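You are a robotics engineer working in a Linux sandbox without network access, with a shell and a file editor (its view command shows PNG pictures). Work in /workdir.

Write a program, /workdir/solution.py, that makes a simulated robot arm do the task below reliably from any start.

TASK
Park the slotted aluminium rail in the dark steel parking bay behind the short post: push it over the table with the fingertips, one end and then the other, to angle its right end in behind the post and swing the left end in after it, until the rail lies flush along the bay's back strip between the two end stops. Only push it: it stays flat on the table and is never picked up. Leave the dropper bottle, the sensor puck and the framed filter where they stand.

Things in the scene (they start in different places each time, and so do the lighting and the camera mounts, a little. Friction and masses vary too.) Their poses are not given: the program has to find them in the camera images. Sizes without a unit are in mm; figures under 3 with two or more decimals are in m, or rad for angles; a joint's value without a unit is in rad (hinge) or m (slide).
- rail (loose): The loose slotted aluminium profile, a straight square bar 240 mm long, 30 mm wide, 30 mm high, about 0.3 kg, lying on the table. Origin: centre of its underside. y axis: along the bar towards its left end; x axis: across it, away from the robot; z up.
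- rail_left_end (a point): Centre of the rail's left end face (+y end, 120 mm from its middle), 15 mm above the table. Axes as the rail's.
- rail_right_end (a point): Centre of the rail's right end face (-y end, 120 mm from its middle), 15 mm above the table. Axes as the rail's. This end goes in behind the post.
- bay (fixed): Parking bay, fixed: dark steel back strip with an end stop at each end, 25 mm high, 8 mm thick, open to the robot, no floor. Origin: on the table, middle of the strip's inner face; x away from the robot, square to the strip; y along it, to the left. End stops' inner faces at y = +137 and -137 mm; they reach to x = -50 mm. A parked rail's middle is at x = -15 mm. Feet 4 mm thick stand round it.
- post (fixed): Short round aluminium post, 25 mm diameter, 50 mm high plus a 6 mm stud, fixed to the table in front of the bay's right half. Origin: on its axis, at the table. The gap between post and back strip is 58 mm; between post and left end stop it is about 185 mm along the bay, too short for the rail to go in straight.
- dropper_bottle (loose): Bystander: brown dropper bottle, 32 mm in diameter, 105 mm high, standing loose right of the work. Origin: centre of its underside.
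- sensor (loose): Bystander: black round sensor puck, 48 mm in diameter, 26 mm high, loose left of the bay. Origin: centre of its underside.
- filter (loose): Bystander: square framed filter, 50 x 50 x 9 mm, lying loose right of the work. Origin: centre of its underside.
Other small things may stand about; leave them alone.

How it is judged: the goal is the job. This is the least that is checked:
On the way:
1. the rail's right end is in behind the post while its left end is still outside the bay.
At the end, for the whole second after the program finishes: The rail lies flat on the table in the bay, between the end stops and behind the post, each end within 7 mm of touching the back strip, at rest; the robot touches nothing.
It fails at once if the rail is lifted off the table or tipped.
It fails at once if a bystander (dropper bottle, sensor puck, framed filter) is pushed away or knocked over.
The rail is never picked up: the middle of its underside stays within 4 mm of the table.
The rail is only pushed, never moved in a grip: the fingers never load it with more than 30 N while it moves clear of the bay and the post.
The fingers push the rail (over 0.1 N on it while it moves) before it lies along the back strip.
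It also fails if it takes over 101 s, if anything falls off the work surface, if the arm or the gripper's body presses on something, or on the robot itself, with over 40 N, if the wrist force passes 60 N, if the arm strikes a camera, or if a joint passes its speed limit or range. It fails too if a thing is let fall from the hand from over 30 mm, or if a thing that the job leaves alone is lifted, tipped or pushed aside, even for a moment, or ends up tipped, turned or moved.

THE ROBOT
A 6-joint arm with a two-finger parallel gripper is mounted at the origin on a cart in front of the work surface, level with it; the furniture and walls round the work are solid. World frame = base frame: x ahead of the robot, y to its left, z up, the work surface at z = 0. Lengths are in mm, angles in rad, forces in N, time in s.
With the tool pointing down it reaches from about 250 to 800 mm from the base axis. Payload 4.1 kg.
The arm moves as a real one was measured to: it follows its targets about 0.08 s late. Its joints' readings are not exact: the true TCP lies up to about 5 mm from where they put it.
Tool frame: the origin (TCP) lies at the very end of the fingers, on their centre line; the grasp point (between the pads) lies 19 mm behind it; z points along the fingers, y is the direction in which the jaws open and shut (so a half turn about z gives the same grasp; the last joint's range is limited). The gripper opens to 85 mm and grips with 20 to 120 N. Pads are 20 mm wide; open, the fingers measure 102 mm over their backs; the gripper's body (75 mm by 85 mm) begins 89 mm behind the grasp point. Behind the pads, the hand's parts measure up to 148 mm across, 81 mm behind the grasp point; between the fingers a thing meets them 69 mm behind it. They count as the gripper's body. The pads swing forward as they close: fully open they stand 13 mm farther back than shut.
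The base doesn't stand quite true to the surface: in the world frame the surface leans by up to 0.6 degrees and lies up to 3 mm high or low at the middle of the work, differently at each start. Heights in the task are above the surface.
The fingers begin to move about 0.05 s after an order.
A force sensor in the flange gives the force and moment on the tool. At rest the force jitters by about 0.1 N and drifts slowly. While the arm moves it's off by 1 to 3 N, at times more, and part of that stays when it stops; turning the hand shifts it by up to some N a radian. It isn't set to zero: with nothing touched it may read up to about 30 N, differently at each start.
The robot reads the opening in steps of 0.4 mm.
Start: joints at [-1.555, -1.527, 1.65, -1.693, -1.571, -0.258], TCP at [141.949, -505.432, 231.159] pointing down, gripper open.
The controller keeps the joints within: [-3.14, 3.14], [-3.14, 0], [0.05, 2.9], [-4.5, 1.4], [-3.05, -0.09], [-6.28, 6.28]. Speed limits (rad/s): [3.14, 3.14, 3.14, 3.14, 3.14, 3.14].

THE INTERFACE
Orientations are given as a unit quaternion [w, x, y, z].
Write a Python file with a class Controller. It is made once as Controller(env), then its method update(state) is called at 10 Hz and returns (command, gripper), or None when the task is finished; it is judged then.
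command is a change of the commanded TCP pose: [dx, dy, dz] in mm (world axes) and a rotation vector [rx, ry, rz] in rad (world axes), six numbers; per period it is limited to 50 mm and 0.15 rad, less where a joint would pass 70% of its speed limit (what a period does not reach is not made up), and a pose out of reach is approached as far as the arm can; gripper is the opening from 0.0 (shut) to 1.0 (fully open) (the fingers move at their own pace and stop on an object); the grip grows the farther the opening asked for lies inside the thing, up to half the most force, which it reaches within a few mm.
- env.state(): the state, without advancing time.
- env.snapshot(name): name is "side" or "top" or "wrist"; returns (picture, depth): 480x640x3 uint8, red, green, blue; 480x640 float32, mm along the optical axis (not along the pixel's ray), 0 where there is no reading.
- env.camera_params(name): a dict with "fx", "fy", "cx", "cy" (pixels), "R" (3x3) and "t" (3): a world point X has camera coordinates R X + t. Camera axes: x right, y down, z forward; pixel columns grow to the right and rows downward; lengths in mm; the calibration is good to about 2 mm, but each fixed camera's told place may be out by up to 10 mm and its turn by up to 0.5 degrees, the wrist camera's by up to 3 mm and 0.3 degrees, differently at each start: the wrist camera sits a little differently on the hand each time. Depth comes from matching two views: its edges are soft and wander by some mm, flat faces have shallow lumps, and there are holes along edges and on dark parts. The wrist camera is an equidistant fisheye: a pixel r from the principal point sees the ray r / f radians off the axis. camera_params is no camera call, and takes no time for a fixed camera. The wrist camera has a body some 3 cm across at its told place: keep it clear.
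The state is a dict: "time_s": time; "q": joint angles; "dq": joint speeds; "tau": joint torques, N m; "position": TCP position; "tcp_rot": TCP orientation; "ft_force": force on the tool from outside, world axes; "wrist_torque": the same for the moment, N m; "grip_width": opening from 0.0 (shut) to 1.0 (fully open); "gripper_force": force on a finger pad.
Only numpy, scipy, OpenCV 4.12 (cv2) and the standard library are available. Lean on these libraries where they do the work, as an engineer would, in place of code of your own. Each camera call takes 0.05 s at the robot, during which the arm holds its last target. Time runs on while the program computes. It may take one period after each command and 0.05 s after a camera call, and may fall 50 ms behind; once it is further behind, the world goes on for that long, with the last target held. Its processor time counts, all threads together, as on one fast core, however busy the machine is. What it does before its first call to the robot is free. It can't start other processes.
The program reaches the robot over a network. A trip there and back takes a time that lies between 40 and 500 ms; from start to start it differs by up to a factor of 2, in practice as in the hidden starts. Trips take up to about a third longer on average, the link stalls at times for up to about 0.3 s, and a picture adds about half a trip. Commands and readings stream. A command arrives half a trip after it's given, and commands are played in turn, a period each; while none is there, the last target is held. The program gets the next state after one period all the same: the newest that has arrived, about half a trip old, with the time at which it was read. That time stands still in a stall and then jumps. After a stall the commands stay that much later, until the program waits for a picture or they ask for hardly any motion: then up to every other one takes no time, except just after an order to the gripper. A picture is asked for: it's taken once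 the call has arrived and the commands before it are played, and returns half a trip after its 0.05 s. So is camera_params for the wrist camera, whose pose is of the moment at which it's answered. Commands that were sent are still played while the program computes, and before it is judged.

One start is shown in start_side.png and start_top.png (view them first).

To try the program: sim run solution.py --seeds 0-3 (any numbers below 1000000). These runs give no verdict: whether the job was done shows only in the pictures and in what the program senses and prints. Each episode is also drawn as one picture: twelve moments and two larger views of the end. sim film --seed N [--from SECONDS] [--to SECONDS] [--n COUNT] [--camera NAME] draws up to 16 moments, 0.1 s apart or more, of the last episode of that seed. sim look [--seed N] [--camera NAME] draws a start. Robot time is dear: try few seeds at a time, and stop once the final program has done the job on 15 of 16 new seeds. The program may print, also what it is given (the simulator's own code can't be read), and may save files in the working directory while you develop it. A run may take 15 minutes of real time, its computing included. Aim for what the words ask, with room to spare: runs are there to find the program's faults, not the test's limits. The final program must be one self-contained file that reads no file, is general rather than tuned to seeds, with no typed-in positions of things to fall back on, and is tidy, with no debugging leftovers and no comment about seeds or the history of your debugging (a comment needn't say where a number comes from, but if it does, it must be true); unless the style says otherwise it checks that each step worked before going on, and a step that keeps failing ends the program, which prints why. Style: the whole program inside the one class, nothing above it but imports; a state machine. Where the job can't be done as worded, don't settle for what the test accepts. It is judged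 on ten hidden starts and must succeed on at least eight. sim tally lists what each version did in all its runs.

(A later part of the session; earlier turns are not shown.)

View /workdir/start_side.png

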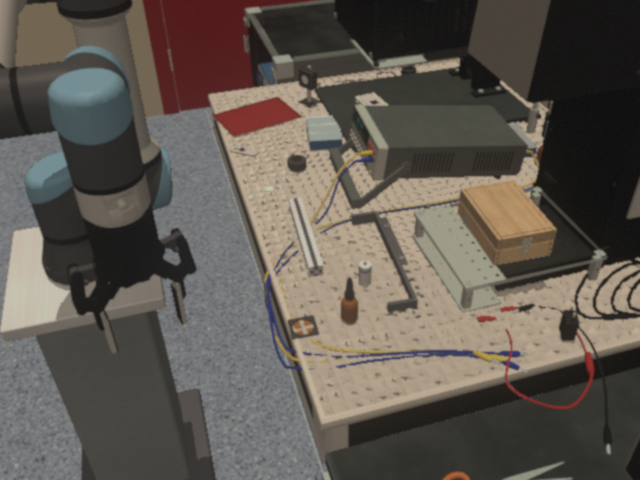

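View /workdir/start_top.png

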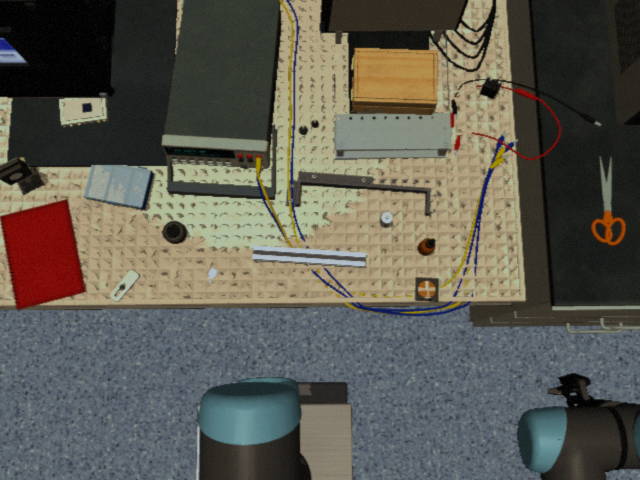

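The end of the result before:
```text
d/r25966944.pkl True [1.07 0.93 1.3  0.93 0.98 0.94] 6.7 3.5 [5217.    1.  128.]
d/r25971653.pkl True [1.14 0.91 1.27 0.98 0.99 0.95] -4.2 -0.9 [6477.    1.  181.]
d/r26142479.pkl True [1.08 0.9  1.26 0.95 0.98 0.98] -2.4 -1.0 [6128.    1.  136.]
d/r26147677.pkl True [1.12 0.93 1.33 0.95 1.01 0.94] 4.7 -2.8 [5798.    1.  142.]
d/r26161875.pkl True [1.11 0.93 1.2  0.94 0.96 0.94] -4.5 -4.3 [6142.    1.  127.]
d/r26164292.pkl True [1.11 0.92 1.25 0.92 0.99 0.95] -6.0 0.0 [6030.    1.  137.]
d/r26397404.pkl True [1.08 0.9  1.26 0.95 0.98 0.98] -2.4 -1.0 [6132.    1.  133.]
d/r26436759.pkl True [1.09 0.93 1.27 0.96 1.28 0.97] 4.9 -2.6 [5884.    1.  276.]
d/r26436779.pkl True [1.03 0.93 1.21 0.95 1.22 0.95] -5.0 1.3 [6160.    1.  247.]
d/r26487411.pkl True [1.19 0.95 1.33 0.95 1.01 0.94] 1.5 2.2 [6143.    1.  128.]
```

```bash
cd /workdir; sh mkdev.sh; sim run dev.py --seeds 25,22 | cut -c1-190; sim film --seed 22 --from 12 --to 52 --n 16 --camera wrist
```

```text
seed 25: ran (55.61 s, 3.12 s of it while the program computed)
  peaks (forces smoothed over 0.04 s; joint_speed as a share of its limit): {'wrist_N': 11.98, 'joint_speed': 0.17}
  printed:
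    4.0 None True rail [-173.8   88.5   10.6] dev [-0.  -1.4  0.7] dbay [-1.5  2.   0.2] hand [-16.7 -47.4 -10.7] tab 1.4 gap [181.1 137. ] 
      view [1.03, 0.93, 1.21, 0.94] [ 599.8 -304.2   -1.8] [-70.5 -62.3] 12.500920767409385
    6.0 left True rail [-173.2   89.    10.6] dev [0.7 0.4 0. ] dbay [0. 0. 0.] hand [-35.6  67.6  -0. ] tab 1.2 gap [180.6 136.4] marg [-100.6  115.   116.7]
    10.1 left True rail [-141.8   93.9   -6.9] dev [-1.8  0.5 -0.1] dbay [0. 0. 0.] hand [-23.3  67.4   0.1] tab 0.6 gap [112.5 141.3] marg [-117.    70.9  151.4]
    11.6 left True rail [-128.1   91.6  -14.2] dev [-0.  -1.  -0.1] dbay [0. 0. 0.] hand [-23.3  68.5   0.1] tab 0.4 gap [ 84.2 143. ] marg [-121.1   49.6  161.1]
    12.7 left True rail [-123.9   90.8  -16.5] dev [-0.  -0.1  0. ] dbay [0. 0. 0.] hand [-23.3  68.5   0.1] tab 0.4 gap [ 75.5 143.5] marg [-122.    42.7  163.5]
    15.2 right True rail [-124.8   90.6  -16.4] dev [-0.9 -0.4  0. ] dbay [0. 0. 0.] hand [-32.4 -67.6  -0. ] tab 1.1 gap [ 76.5 144.3] marg [-122.8   43.7  164.2]
    19.1 right True rail [-91.7  84.3   1.3] dev [-0.3  0.2  0.2] dbay [-0.9 -1.  -0.1] hand [-23.2 -68.1  -0.2] tab 0.6 gap [79.5 73.9] marg [-45.3  28.   72. ]
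    20.9 right True rail [-73.3  85.1  10.9] dev [-0.1 -0.1  0. ] dbay [-0.1 -0.7  0. ] hand [-23.2 -68.   -0.3] tab 0.4 gap [81.2 36. ] marg [-2.5 17.7 18.3]
    22.1 right True rail [-68.5  85.6  13.5] dev [-0.  -0.2  0. ] dbay [ 0.  -0.1 -0. ] hand [-23.1 -67.8  -0.3] tab 0.4 gap [81.8 26. ] marg [ 8.8 15.   3.8]
    24.7 left True rail [-66.8  86.7  13.5] dev [1.9 0.7 0. ] dbay [0. 0. 0.] hand [-35.   67.3  -0. ] tab 0.3 gap [80.1 24.3] marg [10.7 13.1  1.9]
    27.4 left True rail [-66.4  86.6  13. ] dev [-0.1 -0.2 -0.2] dbay [0. 0. 0.] hand [-23.3  68.1   0.2] tab 0.1 gap [78.8 24.8] marg [10.  12.4  3.2]
    29.6 slide True rail [-65.9  86.8  13. ] dev [0.6 0.1 0. ] dbay [0. 0. 0.] hand [  1.2 137.9  -0. ] tab -0.1 gap [78.3 24.2] marg [10.6 11.8  2.6]
    33.3 slide True rail [-56.   48.1  12. ] dev [-0.8  0.  -0. ] dbay [0. 0. 0.] hand [  2.4 128.    0. ] tab -0.1 gap [66.4 16.3] marg [9.6 9.4 4.8]
    35.2 slide True rail [-47.9  12.8  12.3] dev [0.6 0.  0.2] dbay [0. 0. 0.] hand [  2.4 128.   -0.2] tab -0.1 gap [58.7  7.7] marg [10.6  9.3  3.6]
    36.5 slide True rail [-44.5  -2.3  12.2] dev [-0.1 -0.   0. ] dbay [0. 0. 0.] hand [  2.5 128.   -0.2] tab -0.0 gap [55.3  4.5] marg [10.6  9.1  3.6]
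    38.8 swing True rail [-45.   -1.1  12.3] dev [0.5 1.5 0.1] dbay [0.7 0.4 0. ] hand [-33.7  66.5  -0.1] tab 0.5 gap [55.9  4.8] marg [10.4  9.6  3.6]
    42.3 swing True rail [-26.3   3.5   1.9] dev [-0.2  0.  -0.1] dbay [ 0.3 -0.5 -0. ] hand [-23.2  67.9   0.1] tab 0.0 gap [15.4  7.3] marg [ 18.9 -34.2   7.1]
    43.6 swing True rail [-21.    3.9  -0.9] dev [-0.  -0.3 -0. ] dbay [ 0.1 -0.1 -0. ] hand [-23.2  68.2   0.2] tab -0.0 gap [4.1 7.9] marg [ 21.  -46.2   8. ]
    45.9 seat True rail [-20.6   3.5  -0.9] dev [-0.1 -0.   0.1] dbay [-0.4  0.4  0. ] hand [-33.1   8.   -0.1] tab 0.3 gap [3.8 7.4] marg [ 21.4 -46.4   7.5]
      seat [0.0, -0.6, -0.5, -0.3, -0.3, -0.5, -0.7, -0.7, -0.5, -0.5, -0.7, -0.4, -0.3, -0.8, -0.4, -0.4, -0.2, -0.3, -0.6, -0.4, 1.1, 3.2, 4.6]
    53.2 seat True rail [-15.    4.3  -0.1] dev [-1.6 -1.4 -1.2] dbay [0.7 1.3 0.1] hand [-95.   -3.3   0.1] tab 0.7 gap [-0.2  0.2] marg [ 27.9 -50.3   0.3]
      view [0.98, 0.94] [ 599.5 -305.    -1.9] [-70.5 -63.1] 12.500920767409385
    Rail parked: its ends are [-0.2  0.2] mm from the back strip.
    /workdir/d/r26680835.pkl end 53.1667
seed 22: ran (51.81 s, 3.37 s of it while the program computed)
  peaks (forces smoothed over 0.04 s; joint_speed as a share of its limit): {'wrist_N': 10.89, 'joint_speed': 0.17}
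  printed:
    4.0 None True rail [-176.5  108.2   -9.3] dev [ 2.1 -2.4  0.8] dbay [-1.9 -0.4  0.1] hand [  2.5 -54.2   7.2] tab -2.6 gap [142.3 181.2] 
      view [1.09, 0.93, 1.27, 0.96] [ 604.3 -279.3    4.1] [-70.5 -48.7] 12.00088393671301
    5.9 right True rail [-177.1  108.8   -9.3] dev [-0.6  0.5  0. ] dbay [0. 0. 0.] hand [-34.4 -68.5  -0. ] tab -2.4 gap [142.9 181.6] marg [-158.1  105.9  196.7]
    10.2 right True rail [-145.5  104.4    8.6] dev [-2.  -0.6  0.3] dbay [-0.5 -0.3 -0.2] hand [-23.4 -67.2  -0.3] tab -2.7 gap [148.6 112.6] marg [-78.7  84.3  95.2]
    12.6 right True rail [-113.2  112.6   25.8] dev [-0.   0.3  0. ] dbay [ 0.2 -0.8  0.1] hand [-23.4 -67.5  -0.4] tab -3.0 gap [151.9  47.6] marg [  4.1  52.6 -14.1]
    13.9 right True rail [-106.6  115.7   29.8] dev [-0.   0.2  0. ] dbay [ 0.2 -0.1 -0.1] hand [-23.4 -67.7  -0.4] tab -3.0 gap [153.3  34. ] marg [ 22.9  44.7 -39.6]
    16.5 left True rail [-105.3  117.1   29.9] dev [1.9 0.5 0.1] dbay [0. 0. 0.] hand [-35.1  67.6  -0.1] tab -2.5 gap [152.2  32.4] marg [ 25.1  42.8 -42.1]
    20.3 left True rail [-80.9 130.3  15.4] dev [-0.1  0.3 -0.1] dbay [0. 0. 0.] hand [-23.4  67.7   0.1] tab -2.9 gap [98.3 34.5] marg [10.1 16.5 -3.5]
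    21.6 left True rail [-74.5 132.3  12.1] dev [ 0.1 -0.2  0.1] dbay [0. 0. 0.] hand [-23.4  67.9   0. ] tab -3.0 gap [85.  34.8] marg [ 6.4 10.   5.1]
    24.0 slide True rail [-73.6 132.   11.9] dev [ 0.9 -0.5 -0.2] dbay [0. 0. 0.] hand [  0.2 138.5   0.2] tab -3.0 gap [83.6 34.3] marg [6.6 9.1 5.2]
    27.5 slide True rail [-66.1  92.7  12.2] dev [-0.8 -0.   0.3] dbay [0. 0. 0.] hand [  3.1 128.   -0.3] tab -3.0 gap [76.8 26.2] marg [ 6.6 10.1  4.8]
    29.6 slide True rail [-57.3  53.6  12. ] dev [ 0.1 -0.  -0. ] dbay [0. 0. 0.] hand [  2.9 128.   -0.3] tab -2.9 gap [67.5 17.8] marg [6.6 9.4 5.1]
    31.7 slide True rail [-49.1  14.5  12. ] dev [-0.1 -0.   0. ] dbay [0. 0. 0.] hand [  3.1 128.   -0.3] tab -2.8 gap [59.4  9.4] marg [6.6 9.6 5. ]
    33.0 slide True rail [-45.5  -2.5  12. ] dev [-0.  0. -0.] dbay [0. 0. 0.] hand [  3.  128.   -0.3] tab -2.8 gap [55.7  5.9] marg [6.6 9.5 5.1]
    35.3 swing True rail [-44.8  -3.7  12. ] dev [ 0.5 -1.   0.1] dbay [-0.   0.3  0. ] hand [-33.8  69.1  -0.1] tab -2.6 gap [55.1  5.1] marg [7.1 9.2 4.5]
    38.6 swing True rail [-25.7   1.1   2. ] dev [-0.1  0.4 -0. ] dbay [-0.2 -0.3 -0.1] hand [-23.4  67.6   0. ] tab -2.8 gap [14.9  6.5] marg [ 19.  -34.5   6.4]
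    39.8 swing True rail [-20.4   1.5  -0.7] dev [ 0.  -0.1  0. ] dbay [-0.1 -0.  -0. ] hand [-23.4  67.8   0. ] tab -2.9 gap [4.  6.8] marg [ 22.  -46.2   6.8]
    42.0 seat True rail [-20.3   1.7  -0.7] dev [-0.3  0.2  0. ] dbay [-0.4  0.   0.1] hand [-33.1   7.8  -0. ] tab -2.8 gap [3.8 6.8] marg [ 22.1 -46.3   6.8]
      seat [0.0, 0.2, -0.1, -0.1, 0.1, 0.1, 0.2, 0.2, 0.2, 0.4, -0.2, 0.3, -0.3, -0.3, -0.2, 0.2, 0.2, -0.2, 0.3, 0.3, -0.1, 0.0, 2.3, 4.8]
    49.4 seat True rail [-14.7   0.8  -0.1] dev [ 0.1 -1.6  0.7] dbay [-0.2 -1.3  0.2] hand [-95.2  -0.3  -0. ] tab -2.5 gap [-0.6  0. ] marg [ 28.2 -50.6   0. ]
      view [0.96, 0.96] [ 603.6 -280.1    4.2] [-70.5 -50.4] 12.250902352061196
    Rail parked: its ends are [-0.6  0. ] mm from the back strip.
    /workdir/d/r26674438.pkl end 49.375
seed 22 drawn, picture: /workdir/pics/film_20_22.png
seed 25 drawn, picture: /workdir/pics/film_20_25.png
2 run
picture: /workdir/pics/part_0_22.png
```

View /workdir/pics/part_0_22.png

```bash
cd /workdir; cat solution.py
```

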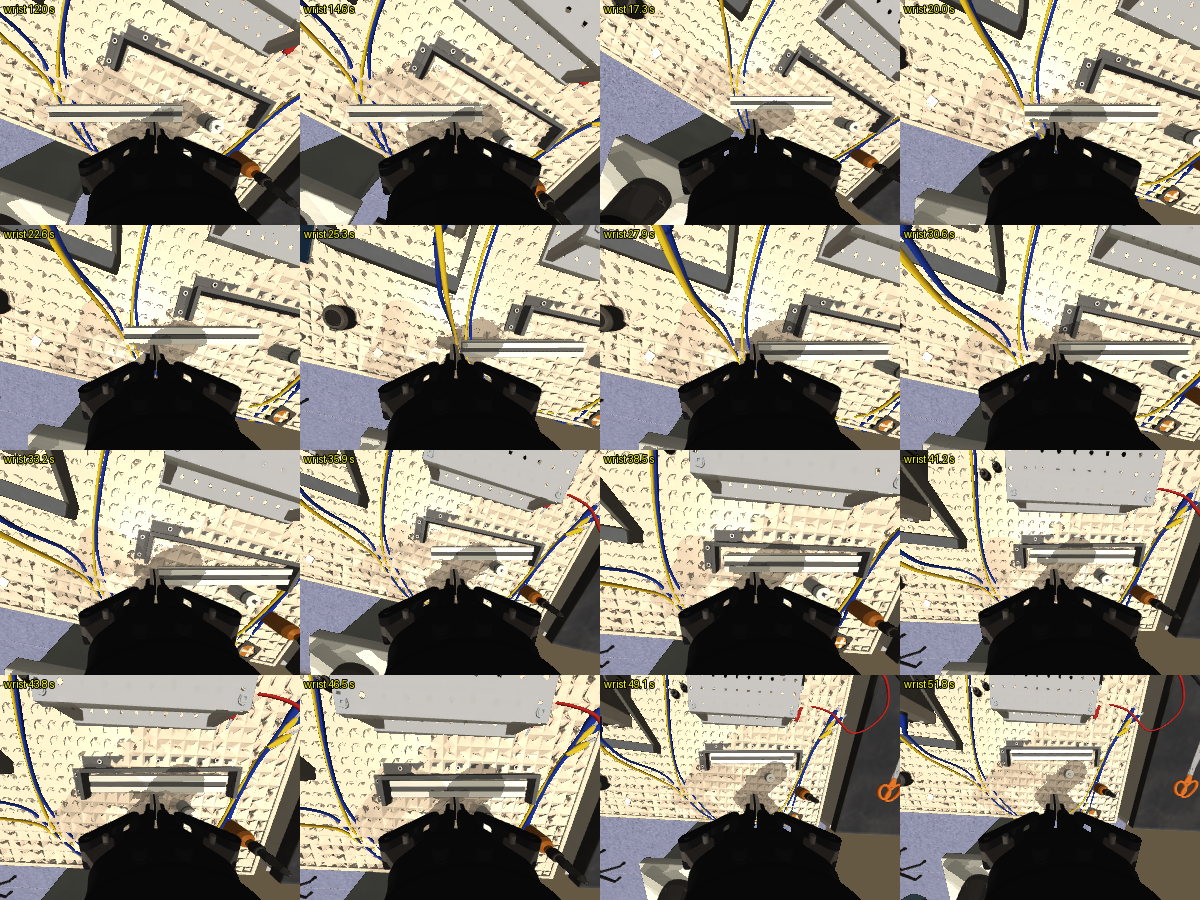

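```text
from collections import deque

import cv2
import numpy as np
from scipy.optimize import least_squares
from scipy.spatial.transform import Rotation


class Controller:
    """Parks the rail in the bay by pushing it with the shut fingertips.

    The rail's ends are pushed in turn onto a slanting lane that runs between the
    post and the left end stop. A push on the left end face slides the right end in
    behind the post, the left end is swung in, and a light push in the middle seats
    the rail on the back strip. The wrist camera checks the result of every stroke.

    A pose on the table is (x, y, yaw), a hand pose (x, y, z, yaw); mm, rad, N.
    """

    # The things. Boxes are (x min, x max, y min, y max) in the thing's own frame.
    HALF_LENGTH, HALF_WIDTH, RAIL_HEIGHT = 120.0, 15.0, 30.0
    RAIL_BOXES = ((-15, 15, -120, 120),)
    BAY_BOXES = ((0, 8, -145, 145), (-50, 8, 137, 145), (-50, 8, -145, -137))
    STOP_TIP = np.array([-50.0, 137.0])
    POST_IN_BAY, POST_RADIUS = np.array([-70.5, -60.5]), 12.5
    LEFT, RIGHT = 1, -1

    # Where the lane brings the rail's right end, in the bay's frame.
    LANE_END = np.array([-21.0, -120.0])
    LANE_TOLERANCE = 2.5
    POST_MARGIN = 4.0                       # least room for the right end to pass the post

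    # The pushes, by the end they act at: on the near side face, or on an end face.
    SIDE_PUSHES = {"right": RIGHT, "left": LEFT, "swing": LEFT}
    END_PUSHES = {"slide": LEFT, "shift": RIGHT}

    # The hand and its motion.
    PAD_HALF_WIDTH, PAD_BACK = 10.0, 8.0
    PUSH_HEIGHT, HOP_HEIGHT, VIEW_HEIGHT = 12.0, 75.0, 150.0
    STANDOFF = 10.0
    PUSH_AT, SEAT_AT = 68.0, 8.0            # from the rail's middle
    PIVOT = (10.0, 110.0)                   # what a push at the right end turns the rail about
    TRAVEL_SPEED, LOWER_SPEED, PUSH_SPEED = 220.0, 80.0, 40.0
    SEAT_STEP, SEAT_FORCE, GUARD_FORCE = 0.2, 4.0, 15.0
    CREEP = 4.0                             # the last of the way to the strip, felt by force
    PARKED_GAP = 3.5

    # The height map searched for the things: the table within reach ahead.
    AREA, CELL = (300.0, 800.0, -450.0, 450.0), 2.5

    PERIOD, TIME_LIMIT = 0.1, 97.0
    MAX_SETBACKS, MAX_APPROACHES = 4, 14

    def __init__(self, env):
        self.env = env
        self.state = self.survey
        self.reading = None
        self.hand = None                    # commanded hand pose
        self.path = deque()                 # hand poses still to command, one a period
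        self.trail = deque(maxlen=12)       # hand poses last commanded
        self.force_zero = None              # force before the present guarded move
        self.rail = self.bay = None         # poses in the world
        self.post = self.lane = None        # position and pose in the bay's frame
        self.table = 0.0                    # height of the table under the rail
        self.reach = self.PAD_HALF_WIDTH    # TCP to a touched side face, as the camera sees it
        self.push = None                    # a side push, an end push or "seat"
        self.touching = self.seated = False
        self.seat_left = self.seat_zero = None
        self.last_time = -1.0
        self.setbacks = self.approaches = 0

    def update(self, state):
        self.reading = state
        if self.hand is None:
            x_axis = Rotation.from_quat(np.roll(state["tcp_rot"], -1)).apply([1, 0, 0])
            self.hand = np.r_[state["position"], np.arctan2(x_axis[1], x_axis[0])]
        if state["time_s"] > self.TIME_LIMIT and self.state is not None:
            self.path.clear()
            self.state = self.give_up("out of time")
        if self.path and self.force_zero is not None:
            if np.linalg.norm(state["ft_force"] - self.force_zero) > self.GUARD_FORCE:
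                self.path = deque(reversed(self.trail))
                self.force_zero = None
                self.state = self.setback("the hand met an unexpected force")
        while not self.path:
            if self.state is None:
                return None
            self.state = self.state()
        self.trail.append(self.hand)
        target = self.path.popleft()
        step, self.hand = target - self.hand, target
        return np.r_[step[:3], 0.0, 0.0, step[3]], 0.0

    # ------------------------------------------------------------------ states
    # Each state may queue motion, and returns the state that follows that motion.

    def survey(self):
        """Find the bay and the rail roughly with the top camera."""
        depth = self.env.snapshot("top")[1]
        points = self.back_project(depth, self.env.camera_params("top"), fisheye=False)
        if self.search(points[depth > 0]):
            return self.go_to_view
        return self.setback("the top camera does not show the bay and the rail", self.survey)

    def go_to_view(self):
        """Bring the wrist camera to where it sees the whole rail and the whole bay."""
        x, y, _ = self.relative(self.bay, self.rail)
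        spot = self.compose(self.bay, (min(x, -110.0), y / 2, 0.0))
        self.leave()
        self.travel(spot, self.VIEW_HEIGHT)
        self.hold()
        return self.view

    def view(self):
        """Find the rail, the bay and the post afresh with the wrist camera."""
        picture = self.wrist_picture()
        points = self.clear_points(picture, 70.0)
        if not self.search(points):
            return self.setback("the wrist camera does not show the bay and the rail")
        local = self.to_local(self.bay, points[:, :2])
        post_top = local[(np.linalg.norm(local - self.POST_IN_BAY, axis=1) < 38.0) & (points[:, 2] > self.table + 46.0)]
        if len(post_top) < 30:
            return self.setback("the post is not in front of the bay")
        self.post = np.array([self.POST_IN_BAY[0], np.median(post_top[:, 1])])
        if not self.measure(picture):
            return self.setback("the rail's outline is not clear")
        lanes = [np.r_[self.LANE_END, slant] for slant in np.radians(np.arange(10.0, 16.0, 0.25))]
        self.lane = max(lanes, key=lambda lane: min(self.lane_margins(lane)[:2] - (0.0, 4.0)))
        return self.decide

    def decide(self):
        """Choose the next push from where the rail lies."""
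        rail = self.relative(self.bay, self.rail)
        if self.seated and self.is_parked(rail):
            print(f"Rail parked: its ends are {np.round(self.gaps(rail), 1)} mm from the back strip.")
            return None
        push = self.choose_push(rail)
        if push is None:
            return self.give_up("the rail lies where no push from the front brings it in")
        if push == self.push and self.touching:
            return self.stroke
        self.approaches += 1
        if self.approaches > self.MAX_APPROACHES:
            return self.give_up("the pushes do not bring the rail in")
        self.leave()
        self.push = push
        self.travel(self.contact(self.rail, self.STANDOFF), self.HOP_HEIGHT)
        self.hold()
        return self.lower

    def lower(self):
        """Look once more from above, then set the fingertips down beside the rail."""
        expected = self.rail
        if not self.measure(self.wrist_picture()):
            return self.setback("the rail is not where it was last seen")
        if np.linalg.norm(self.relative(expected, self.rail) * (1.0, 1.0, self.HALF_LENGTH)) > 7.0:
            return self.decide
        self.guard()
        self.move(self.contact(self.rail, self.STANDOFF), self.PUSH_HEIGHT, self.LOWER_SPEED)
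        return self.stroke

    def stroke(self):
        """Push the rail part of the way, the hand turning with it."""
        rail = self.relative(self.bay, self.rail)
        if self.push == "seat":
            short = self.CREEP - self.gaps(rail).mean()
            self.move(self.contact(self.rail, short), self.PUSH_HEIGHT, self.PUSH_SPEED / 2)
            self.hold(6)
            self.seat_left, self.seat_zero = 2.5 * self.CREEP, None
            return self.seat
        if self.touching:
            self.guard()
        else:
            self.move(self.contact(self.rail), self.PUSH_HEIGHT, self.PUSH_SPEED)
        plan = {"slide": self.slide_goal, "shift": self.shift_goal}.get(self.push, self.turn_goal)
        goal = self.compose(self.bay, plan(rail))
        # The hand keeps its place on the rail, so an offset of the camera cancels out.
        here = self.end_of_path()[[0, 1, 3]]
        self.move(self.compose(goal, self.relative(self.rail, here)), self.PUSH_HEIGHT, self.PUSH_SPEED)
        self.hold()
        self.rail, self.touching, self.seated = goal, True, False
        return self.check

    def check(self):
        """See where the stroke has left the rail."""
        if not self.measure(self.wrist_picture()):
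            return self.setback("the rail is not where the push should have left it")
        x, y, yaw = self.relative(self.rail, self.hand[[0, 1, 3]])
        if self.push in self.END_PUSHES:
            self.touching = abs(x + self.reach - self.PAD_HALF_WIDTH) < 7.0
            if self.touching:
                # The fingers hide the end they push on, but it is where they are.
                y -= self.END_PUSHES[self.push] * (self.HALF_LENGTH + self.PAD_BACK)
                self.rail = self.compose(self.rail, (0.0, y, 0.0))
        else:
            reach = -x - self.HALF_WIDTH
            self.touching = abs(reach - self.PAD_HALF_WIDTH) < 6.0
            if self.touching and abs(yaw) < 0.06:
                self.reach = reach
        return self.decide

    def seat(self):
        """Creep forward until the back strip pushes back."""
        forward = self.turn(self.hand[3])[:, 0]
        force, time = self.reading["ft_force"], self.reading["time_s"]
        if self.seat_zero is None:
            self.seat_zero = force
        fresh, self.last_time = time > self.last_time, time
        if (self.seat_zero - force)[:2] @ forward > self.SEAT_FORCE:
            self.seated = True
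            return self.go_to_view
        if self.seat_left <= 0:
            return self.setback("the rail did not meet the back strip")
        step = self.SEAT_STEP if fresh else 0.0
        self.seat_left -= step
        self.path.append(self.hand + np.r_[step * forward, 0.0, 0.0])
        return self.seat

    def setback(self, why, retry=None):
        self.setbacks += 1
        self.seated = False
        if self.setbacks > self.MAX_SETBACKS:
            return self.give_up(why)
        print(f"Trying again: {why}.")
        return retry or self.go_to_view

    def give_up(self, why):
        print(f"Stopped: {why}.")
        self.leave()
        return None

    # ---------------------------------------------------------------- planning
    # Rail poses are in the bay's frame here, except in contact().

    def choose_push(self, rail):
        """The push that is due. One that is under way is not given up for a small error."""
        right_end = self.end(rail, self.RIGHT)
        behind_post = self.to_local(rail, self.post)[0] < -self.HALF_WIDTH
        slack = 12.0 if self.push in ("swing", "seat") else 4.0
        if behind_post and right_end[1] < self.LANE_END[1] + slack:
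            gaps = self.gaps(rail)
            return "swing" if gaps[0] > max(gaps[1], 3.0) + 4.0 else "seat"
        needed = -2.0 if self.push == "slide" else 4.0
        if behind_post and (self.lane_margins(rail).min() > needed or right_end[1] < self.post[1]):
            return "slide"
        left_due, right_due = (self.onto_lane(rail, side) * 2 * self.HALF_LENGTH > self.LANE_TOLERANCE
                               for side in (self.LEFT, self.RIGHT))
        if left_due and self.push != "right":
            # Left end first keeps the work away from things on the left, if the post allows.
            halfway = self.pivoted(rail, self.LEFT, self.onto_lane(rail, self.LEFT))
            if self.push == "left" or self.post_clearance(halfway) > self.POST_MARGIN + 8.0:
                return "left"
        if right_due:
            return "right" if behind_post or self.post_clearance(rail) > self.POST_MARGIN else "shift"
        if left_due:
            return "left"
        return "slide" if behind_post else None

    def lane_margins(self, rail):
        """Room that the rail, slid in along itself, leaves to the post, the left end stop and the strip."""
        post = -self.to_local(rail, self.post)[0] - self.POST_RADIUS
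        stop = self.to_local(rail, self.STOP_TIP)[0]
        strip = self.to_local(rail, np.array([0.0, self.LANE_END[1]]))[0]
        return np.array([post, stop, strip]) - self.HALF_WIDTH

    def post_clearance(self, rail):
        """Least distance from the post while the right end is pushed onto the lane."""
        angles = np.linspace(0.0, self.onto_lane(rail, self.RIGHT), 30)
        poses = [self.pivoted(rail, self.RIGHT, a) for a in angles]
        outside = np.abs([self.to_local(pose, self.post) for pose in poses])
        outside = np.maximum(outside - (self.HALF_WIDTH, self.HALF_LENGTH), 0.0)
        return np.linalg.norm(outside, axis=1).min() - self.POST_RADIUS

    def pivoted(self, rail, side, angle):
        """The rail after a push at one end has turned it by the angle about the other."""
        x, y = self.PIVOT
        return self.compose(self.compose(rail, (x, -side * y, -side * angle)), (-x, side * y, 0.0))

    def onto_lane(self, rail, side):
        """The angle of the push that brings one end onto the lane, allowing
        for the little that a later push at the other end takes it back."""
        other_short = max(-self.to_local(self.lane, self.end(rail, -side))[0], 0.0)
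        angles = np.linspace(0.0, 0.9, 46)
        offsets = [self.to_local(self.lane, self.end(self.pivoted(rail, side, a), side))[0] for a in angles]
        return np.interp(0.03 * other_short, offsets, angles)

    def turn_goal(self, rail):
        """Goal of a stroke at one end. A long stroke stops short, to be measured and finished."""
        lever = self.HALF_LENGTH + self.PIVOT[1]
        side = self.SIDE_PUSHES[self.push]
        if self.push == "swing":
            way = self.gaps(rail)[0] - 4.0
        else:
            way = self.onto_lane(rail, side) * lever
        if way > 20.0 or not self.touching:
            way = min(max(0.85 * way - 3.0, 0.5 * way), 70.0)
        return self.pivoted(rail, side, way / lever)

    def slide_goal(self, rail):
        """Goal of a stroke on the left end face. The right end goes where the rail
        points, so the rail is steered by moving its left end sideways."""
        remaining = -self.to_local(rail, self.LANE_END)[1] - self.HALF_LENGTH
        way = remaining if self.touching and remaining < 35.0 else min(0.7 * remaining, 40.0)

        def steered(angle):
            nose = self.compose(rail, (angle * way / 2, -self.HALF_LENGTH - way, angle))
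            return self.compose(nose, (0.0, self.HALF_LENGTH, 0.0))

        def merit(angle):
            room = np.minimum(self.lane_margins(steered(angle)) - (6.0, 9.0, 5.0), 0.0)
            return -room @ room - (60.0 * angle) ** 2

        limit = 0.2 * way / (2 * self.HALF_LENGTH)
        return steered(max(np.linspace(-limit, limit, 21), key=merit))

    def shift_goal(self, rail):
        """Goal of a stroke on the right end face, which moves that end clear of the post."""
        return self.compose(rail, (0.0, self.POST_MARGIN + 8.0 - self.post_clearance(rail), 0.0))

    def contact(self, rail, standoff=0.0):
        """Where the hand stands to make the present push on a rail with this pose."""
        if self.push in self.END_PUSHES:
            along = self.END_PUSHES[self.push] * (self.HALF_LENGTH + self.PAD_BACK + standoff)
            return self.compose(rail, (self.PAD_HALF_WIDTH - self.reach, along, 0.0))
        along = self.SEAT_AT if self.push == "seat" else self.SIDE_PUSHES[self.push] * self.PUSH_AT
        return self.compose(rail, (-self.HALF_WIDTH - self.reach - standoff, along, 0.0))

    def end(self, rail, side):
        return self.compose(rail, (0.0, side * self.HALF_LENGTH, 0.0))[:2]

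    def gaps(self, rail):
        """Distances of the rail's left and right far corners from the back strip."""
        return -np.array([self.compose(rail, (self.HALF_WIDTH, side * self.HALF_LENGTH, 0.0))[0]
                          for side in (self.LEFT, self.RIGHT)])

    def is_parked(self, rail):
        return self.gaps(rail).max() < self.PARKED_GAP and abs(rail[1]) < 20.0

    # ------------------------------------------------------------------ motion

    def end_of_path(self):
        return self.path[-1] if self.path else self.hand

    def move(self, pose, height, speed):
        """Queue a straight move that starts and ends softly."""
        start = self.end_of_path()
        change = np.array([pose[0], pose[1], self.table + height, pose[2]]) - start
        seconds = 0.25 + max(np.linalg.norm(change[:3]) / speed, abs(change[3]) / 0.6)
        phases = np.linspace(0.0, np.pi, int(np.ceil(seconds / self.PERIOD)) + 1)[1:]
        self.path.extend(start + change * (1 - np.cos(phase)) / 2 for phase in phases)

    def travel(self, pose, height):
        self.force_zero = None
        self.move(pose, height, self.TRAVEL_SPEED)

    def hold(self, periods=3):
        self.path.extend([self.end_of_path()] * periods)

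    def guard(self):
        self.force_zero = self.reading["ft_force"]

    def leave(self):
        """If the hand is down, back it off the rail and raise it above the post."""
        self.force_zero, self.touching = None, False
        x, y, z, yaw = self.end_of_path()
        if z < self.table + self.HOP_HEIGHT - 15.0:
            back = (0.0, 5.0 * self.END_PUSHES[self.push], 0.0) if self.push in self.END_PUSHES else (-5.0, 0.0, 0.0)
            spot = self.compose((x, y, yaw), back)
            self.move(spot, z - self.table, self.LOWER_SPEED)
            self.move(spot, self.HOP_HEIGHT, self.TRAVEL_SPEED)

    # -------------------------------------------------------------- perception

    @staticmethod
    def back_project(depth, camera, fisheye):
        """The world point of every pixel."""
        rows, columns = np.indices(depth.shape, dtype=np.float32)
        a, b = (columns - camera["cx"]) / camera["fx"], (rows - camera["cy"]) / camera["fy"]
        if fisheye:
            radius = np.maximum(np.hypot(a, b), 1e-6)
            stretch = np.tan(radius) / radius
            a, b = a * stretch, b * stretch
        return (np.dstack([a * depth, b * depth, depth]) - camera["t"]) @ camera["R"]

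    def wrist_picture(self):
        """World points (NaN without a reading), a mask of the coloured cables, and the camera's place."""
        colour, depth = self.env.snapshot("wrist")
        camera = self.env.camera_params("wrist")
        points = self.back_project(depth, camera, fisheye=True)
        points[depth <= 0] = np.nan
        hsv = cv2.cvtColor(cv2.blur(colour, (3, 3)), cv2.COLOR_RGB2HSV)
        return points, (hsv[..., 1] > 125) & (hsv[..., 2] > 35), -camera["R"].T @ camera["t"]

    def clear_points(self, picture, ceiling):
        """The points left without the hand, the cables and all above the ceiling, blurred edges included."""
        points, cables, _ = picture
        z = points[..., 2]
        fingers = (np.linalg.norm(points[..., :2] - self.hand[:2], axis=-1) < 16.0) & (z > self.hand[2] - 5.0)
        hidden = cables | fingers | (z > self.table + ceiling)
        hidden = cv2.dilate(hidden.astype(np.uint8), np.ones((11, 11), np.uint8)) > 0
        return points[np.isfinite(z) & ~hidden]

    def search(self, points):
        """Find the bay and the rail by matching their outlines to a height map."""
        x0, x1, y0, y1 = self.AREA
        x, y, z = points.T
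        points = points[(x > x0) & (x < x1) & (y > y0) & (y < y1) & (z > -30.0)]
        ground = points[points[:, 2] < 25.0][::7]
        if len(ground) < 500:
            return False
        terms = np.c_[ground[:, :2], np.ones(len(ground))]
        plane = np.array([0.0, 0.0, np.median(ground[:, 2])])
        for tolerance in (8.0, 5.0, 4.0, 3.0):
            near = np.abs(ground[:, 2] - terms @ plane) < tolerance
            plane = np.linalg.lstsq(terms[near], ground[near, 2], rcond=None)[0]
        heights = points[:, 2] - points[:, :2] @ plane[:2] - plane[2]

        shape = (int((x1 - x0) / self.CELL), int((y1 - y0) / self.CELL))
        cells = np.ravel_multi_index(((points[:, :2] - (x0, y0)) / self.CELL).astype(int).T, shape, mode="clip")
        total, count = (cv2.GaussianBlur(np.bincount(cells, w, shape[0] * shape[1]).reshape(shape), (0, 0), 0.7)
                        for w in (heights, np.ones(len(cells))))
        heights = total / np.maximum(count, 1e-3)

        def ridge(distance, inner, outer):
            inside, around = distance < 0.0, (distance > inner) & (distance < outer)
            return inside / inside.sum() - around / around.sum()

        def bay_template(p):
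            # The post's place along the bay is known only roughly.
            offset = np.maximum(np.abs(p - self.POST_IN_BAY) - (0.0, 10.0), 0.0)
            post = np.linalg.norm(offset, axis=-1) - self.POST_RADIUS
            return ridge(self.box_distance(self.BAY_BOXES, p, p), 6.0, 14.0) + 0.5 * ridge(post, 10.0, 18.0)

        def rail_template(p):
            return ridge(self.box_distance(self.RAIL_BOXES, p, p), 2.0, 14.0)

        bay_score, bay = self.match(np.clip(heights / 16.0, 0.0, 1.0), bay_template, self.bay)
        rail_high = (heights > 15.0) & (heights < 40.0)
        # The rail lies in the bay or in front of it.
        grid = np.moveaxis(np.indices(shape), 0, -1) * self.CELL + (x0, y0)
        local = self.to_local(bay, grid)
        rail_high &= (local[..., 0] < 0.0) & (np.abs(local[..., 1]) < np.where(local[..., 0] < -55.0, 320.0, 137.0))
        rail_score, rail = self.match(rail_high, rail_template, self.rail)
        top = self.top_heights(rail, points)
        if bay_score < 0.75 or rail_score < 0.5 or len(top) == 0:
            return False
        self.bay, self.rail, self.table = bay, rail, self.table_under(top)
        return True

    def top_heights(self, rail, points):
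        across, along = np.abs(self.to_local(rail, points[:, :2])).T
        return points[(across < self.HALF_WIDTH - 4.0) & (along < self.HALF_LENGTH - 5.0), 2]

    def table_under(self, top):
        """The rail's top, beside its slot, tells the table's height better than the bumpy table does."""
        return np.percentile(top, 70) - self.RAIL_HEIGHT

    def match(self, image, template, last):
        """Best score and pose of a template, at yaws round the last known one."""
        steps = np.arange(-68, 69) * self.CELL
        grid = np.stack(np.meshgrid(steps, steps, indexing="ij"), axis=-1)
        yaws = np.radians(np.arange(-36, 37, 2)) if last is None else last[2] + np.radians(np.arange(-20, 21, 2))
        image, best = image.astype(np.float32), (-np.inf, None)
        for yaw in yaws:
            kernel = template(grid @ self.turn(yaw)).astype(np.float32)
            scores = cv2.filter2D(image, -1, kernel, borderType=cv2.BORDER_CONSTANT)
            _, score, _, (column, row) = cv2.minMaxLoc(scores)
            if score > best[0]:
                place = (np.array([row, column]) + 0.5) * self.CELL + self.AREA[::2]
                best = (score, np.r_[place, yaw])
        return best

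    def measure(self, picture):
        """Refine the poses of the rail and the bay on the points halfway up their edges."""
        points, eye = self.clear_points(picture, 44.0), picture[2]
        heights = points[:, 2] - self.table
        edge = points[(heights > 12.0) & (heights < 19.0)]
        edge = edge[np.linalg.norm(self.to_local(self.bay, edge[:, :2]) - self.post, axis=1) > self.POST_RADIUS + 6.0]
        # One point per cell, so that faces seen broadside do not outweigh the others.
        edge = edge[np.unique(np.floor(edge[:, 0] / 1.5) * 1e4 + np.floor(edge[:, 1] / 1.5), return_index=True)[1]]

        def outline(pose, height):
            """The edge points, and where their rays cross the thing's top."""
            share = (self.table + height - eye[2]) / (edge[:, 2:] - eye[2])
            return (self.to_local(pose, edge[:, :2]), self.to_local(pose, eye[:2] + share * (edge[:, :2] - eye[:2])))

        def distances(poses):
            return (self.box_distance(self.RAIL_BOXES, *outline(poses[:3], self.RAIL_HEIGHT)),
                    self.box_distance(self.BAY_BOXES, *outline(poses[3:], 25.0)))

        expected = np.r_[self.rail, self.bay]
        weights = np.array([0.3, 0.3, 30.0, 1.0, 1.0, 100.0])
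        edge = edge[np.minimum(*distances(expected)) < 25.0]
        poses = expected
        for scale in (6.0, 1.5):
            poses = least_squares(lambda p: np.r_[np.minimum(*distances(p)), weights * (p - expected)], poses,
                                  loss="cauchy", f_scale=scale, x_scale=[1, 1, 0.01] * 2, xtol=1e-5, max_nfev=15).x

        # The fit holds if the rail's top is seen where the fit puts it.
        top = self.top_heights(poses[:3], points)
        on_rail, on_bay = np.abs(distances(poses)) < 3.0
        if len(top) < 1000 or np.mean(top > self.table + 18.0) < 0.9 or on_rail.sum() < 50:
            return False
        self.rail, self.table = poses[:3], self.table_under(top)
        # Only a view of both its ends improves on what is known of the bay.
        along = self.to_local(poses[3:], edge[on_bay, :2])[:, 1]
        if min(np.sum(along > 100.0), np.sum(along < -100.0)) > 25:
            self.bay = poses[3:]
        return True

    @staticmethod
    def box_distance(boxes, points, tops):
        """Signed distance of points from a group of boxes. Past a face that is turned away from
        the camera, depth edges trail down the ray, so there the ray's point at the top counts."""
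        low, high = np.minimum(points, tops), np.maximum(points, tops)
        return np.min([np.max([x0 - high[..., 0], low[..., 0] - x1, y0 - high[..., 1], low[..., 1] - y1], axis=0)
                       for x0, x1, y0, y1 in boxes], axis=0)

    # ---------------------------------------------------------- plane geometry

    @staticmethod
    def turn(yaw):
        return np.array([[np.cos(yaw), -np.sin(yaw)], [np.sin(yaw), np.cos(yaw)]])

    def compose(self, frame, pose):
        return np.r_[frame[:2] + self.turn(frame[2]) @ pose[:2], frame[2] + pose[2]]

    def to_local(self, frame, points):
        return (points - frame[:2]) @ self.turn(frame[2])

    def relative(self, frame, pose):
        return np.r_[self.to_local(frame, pose[:2]), pose[2] - frame[2]]
```

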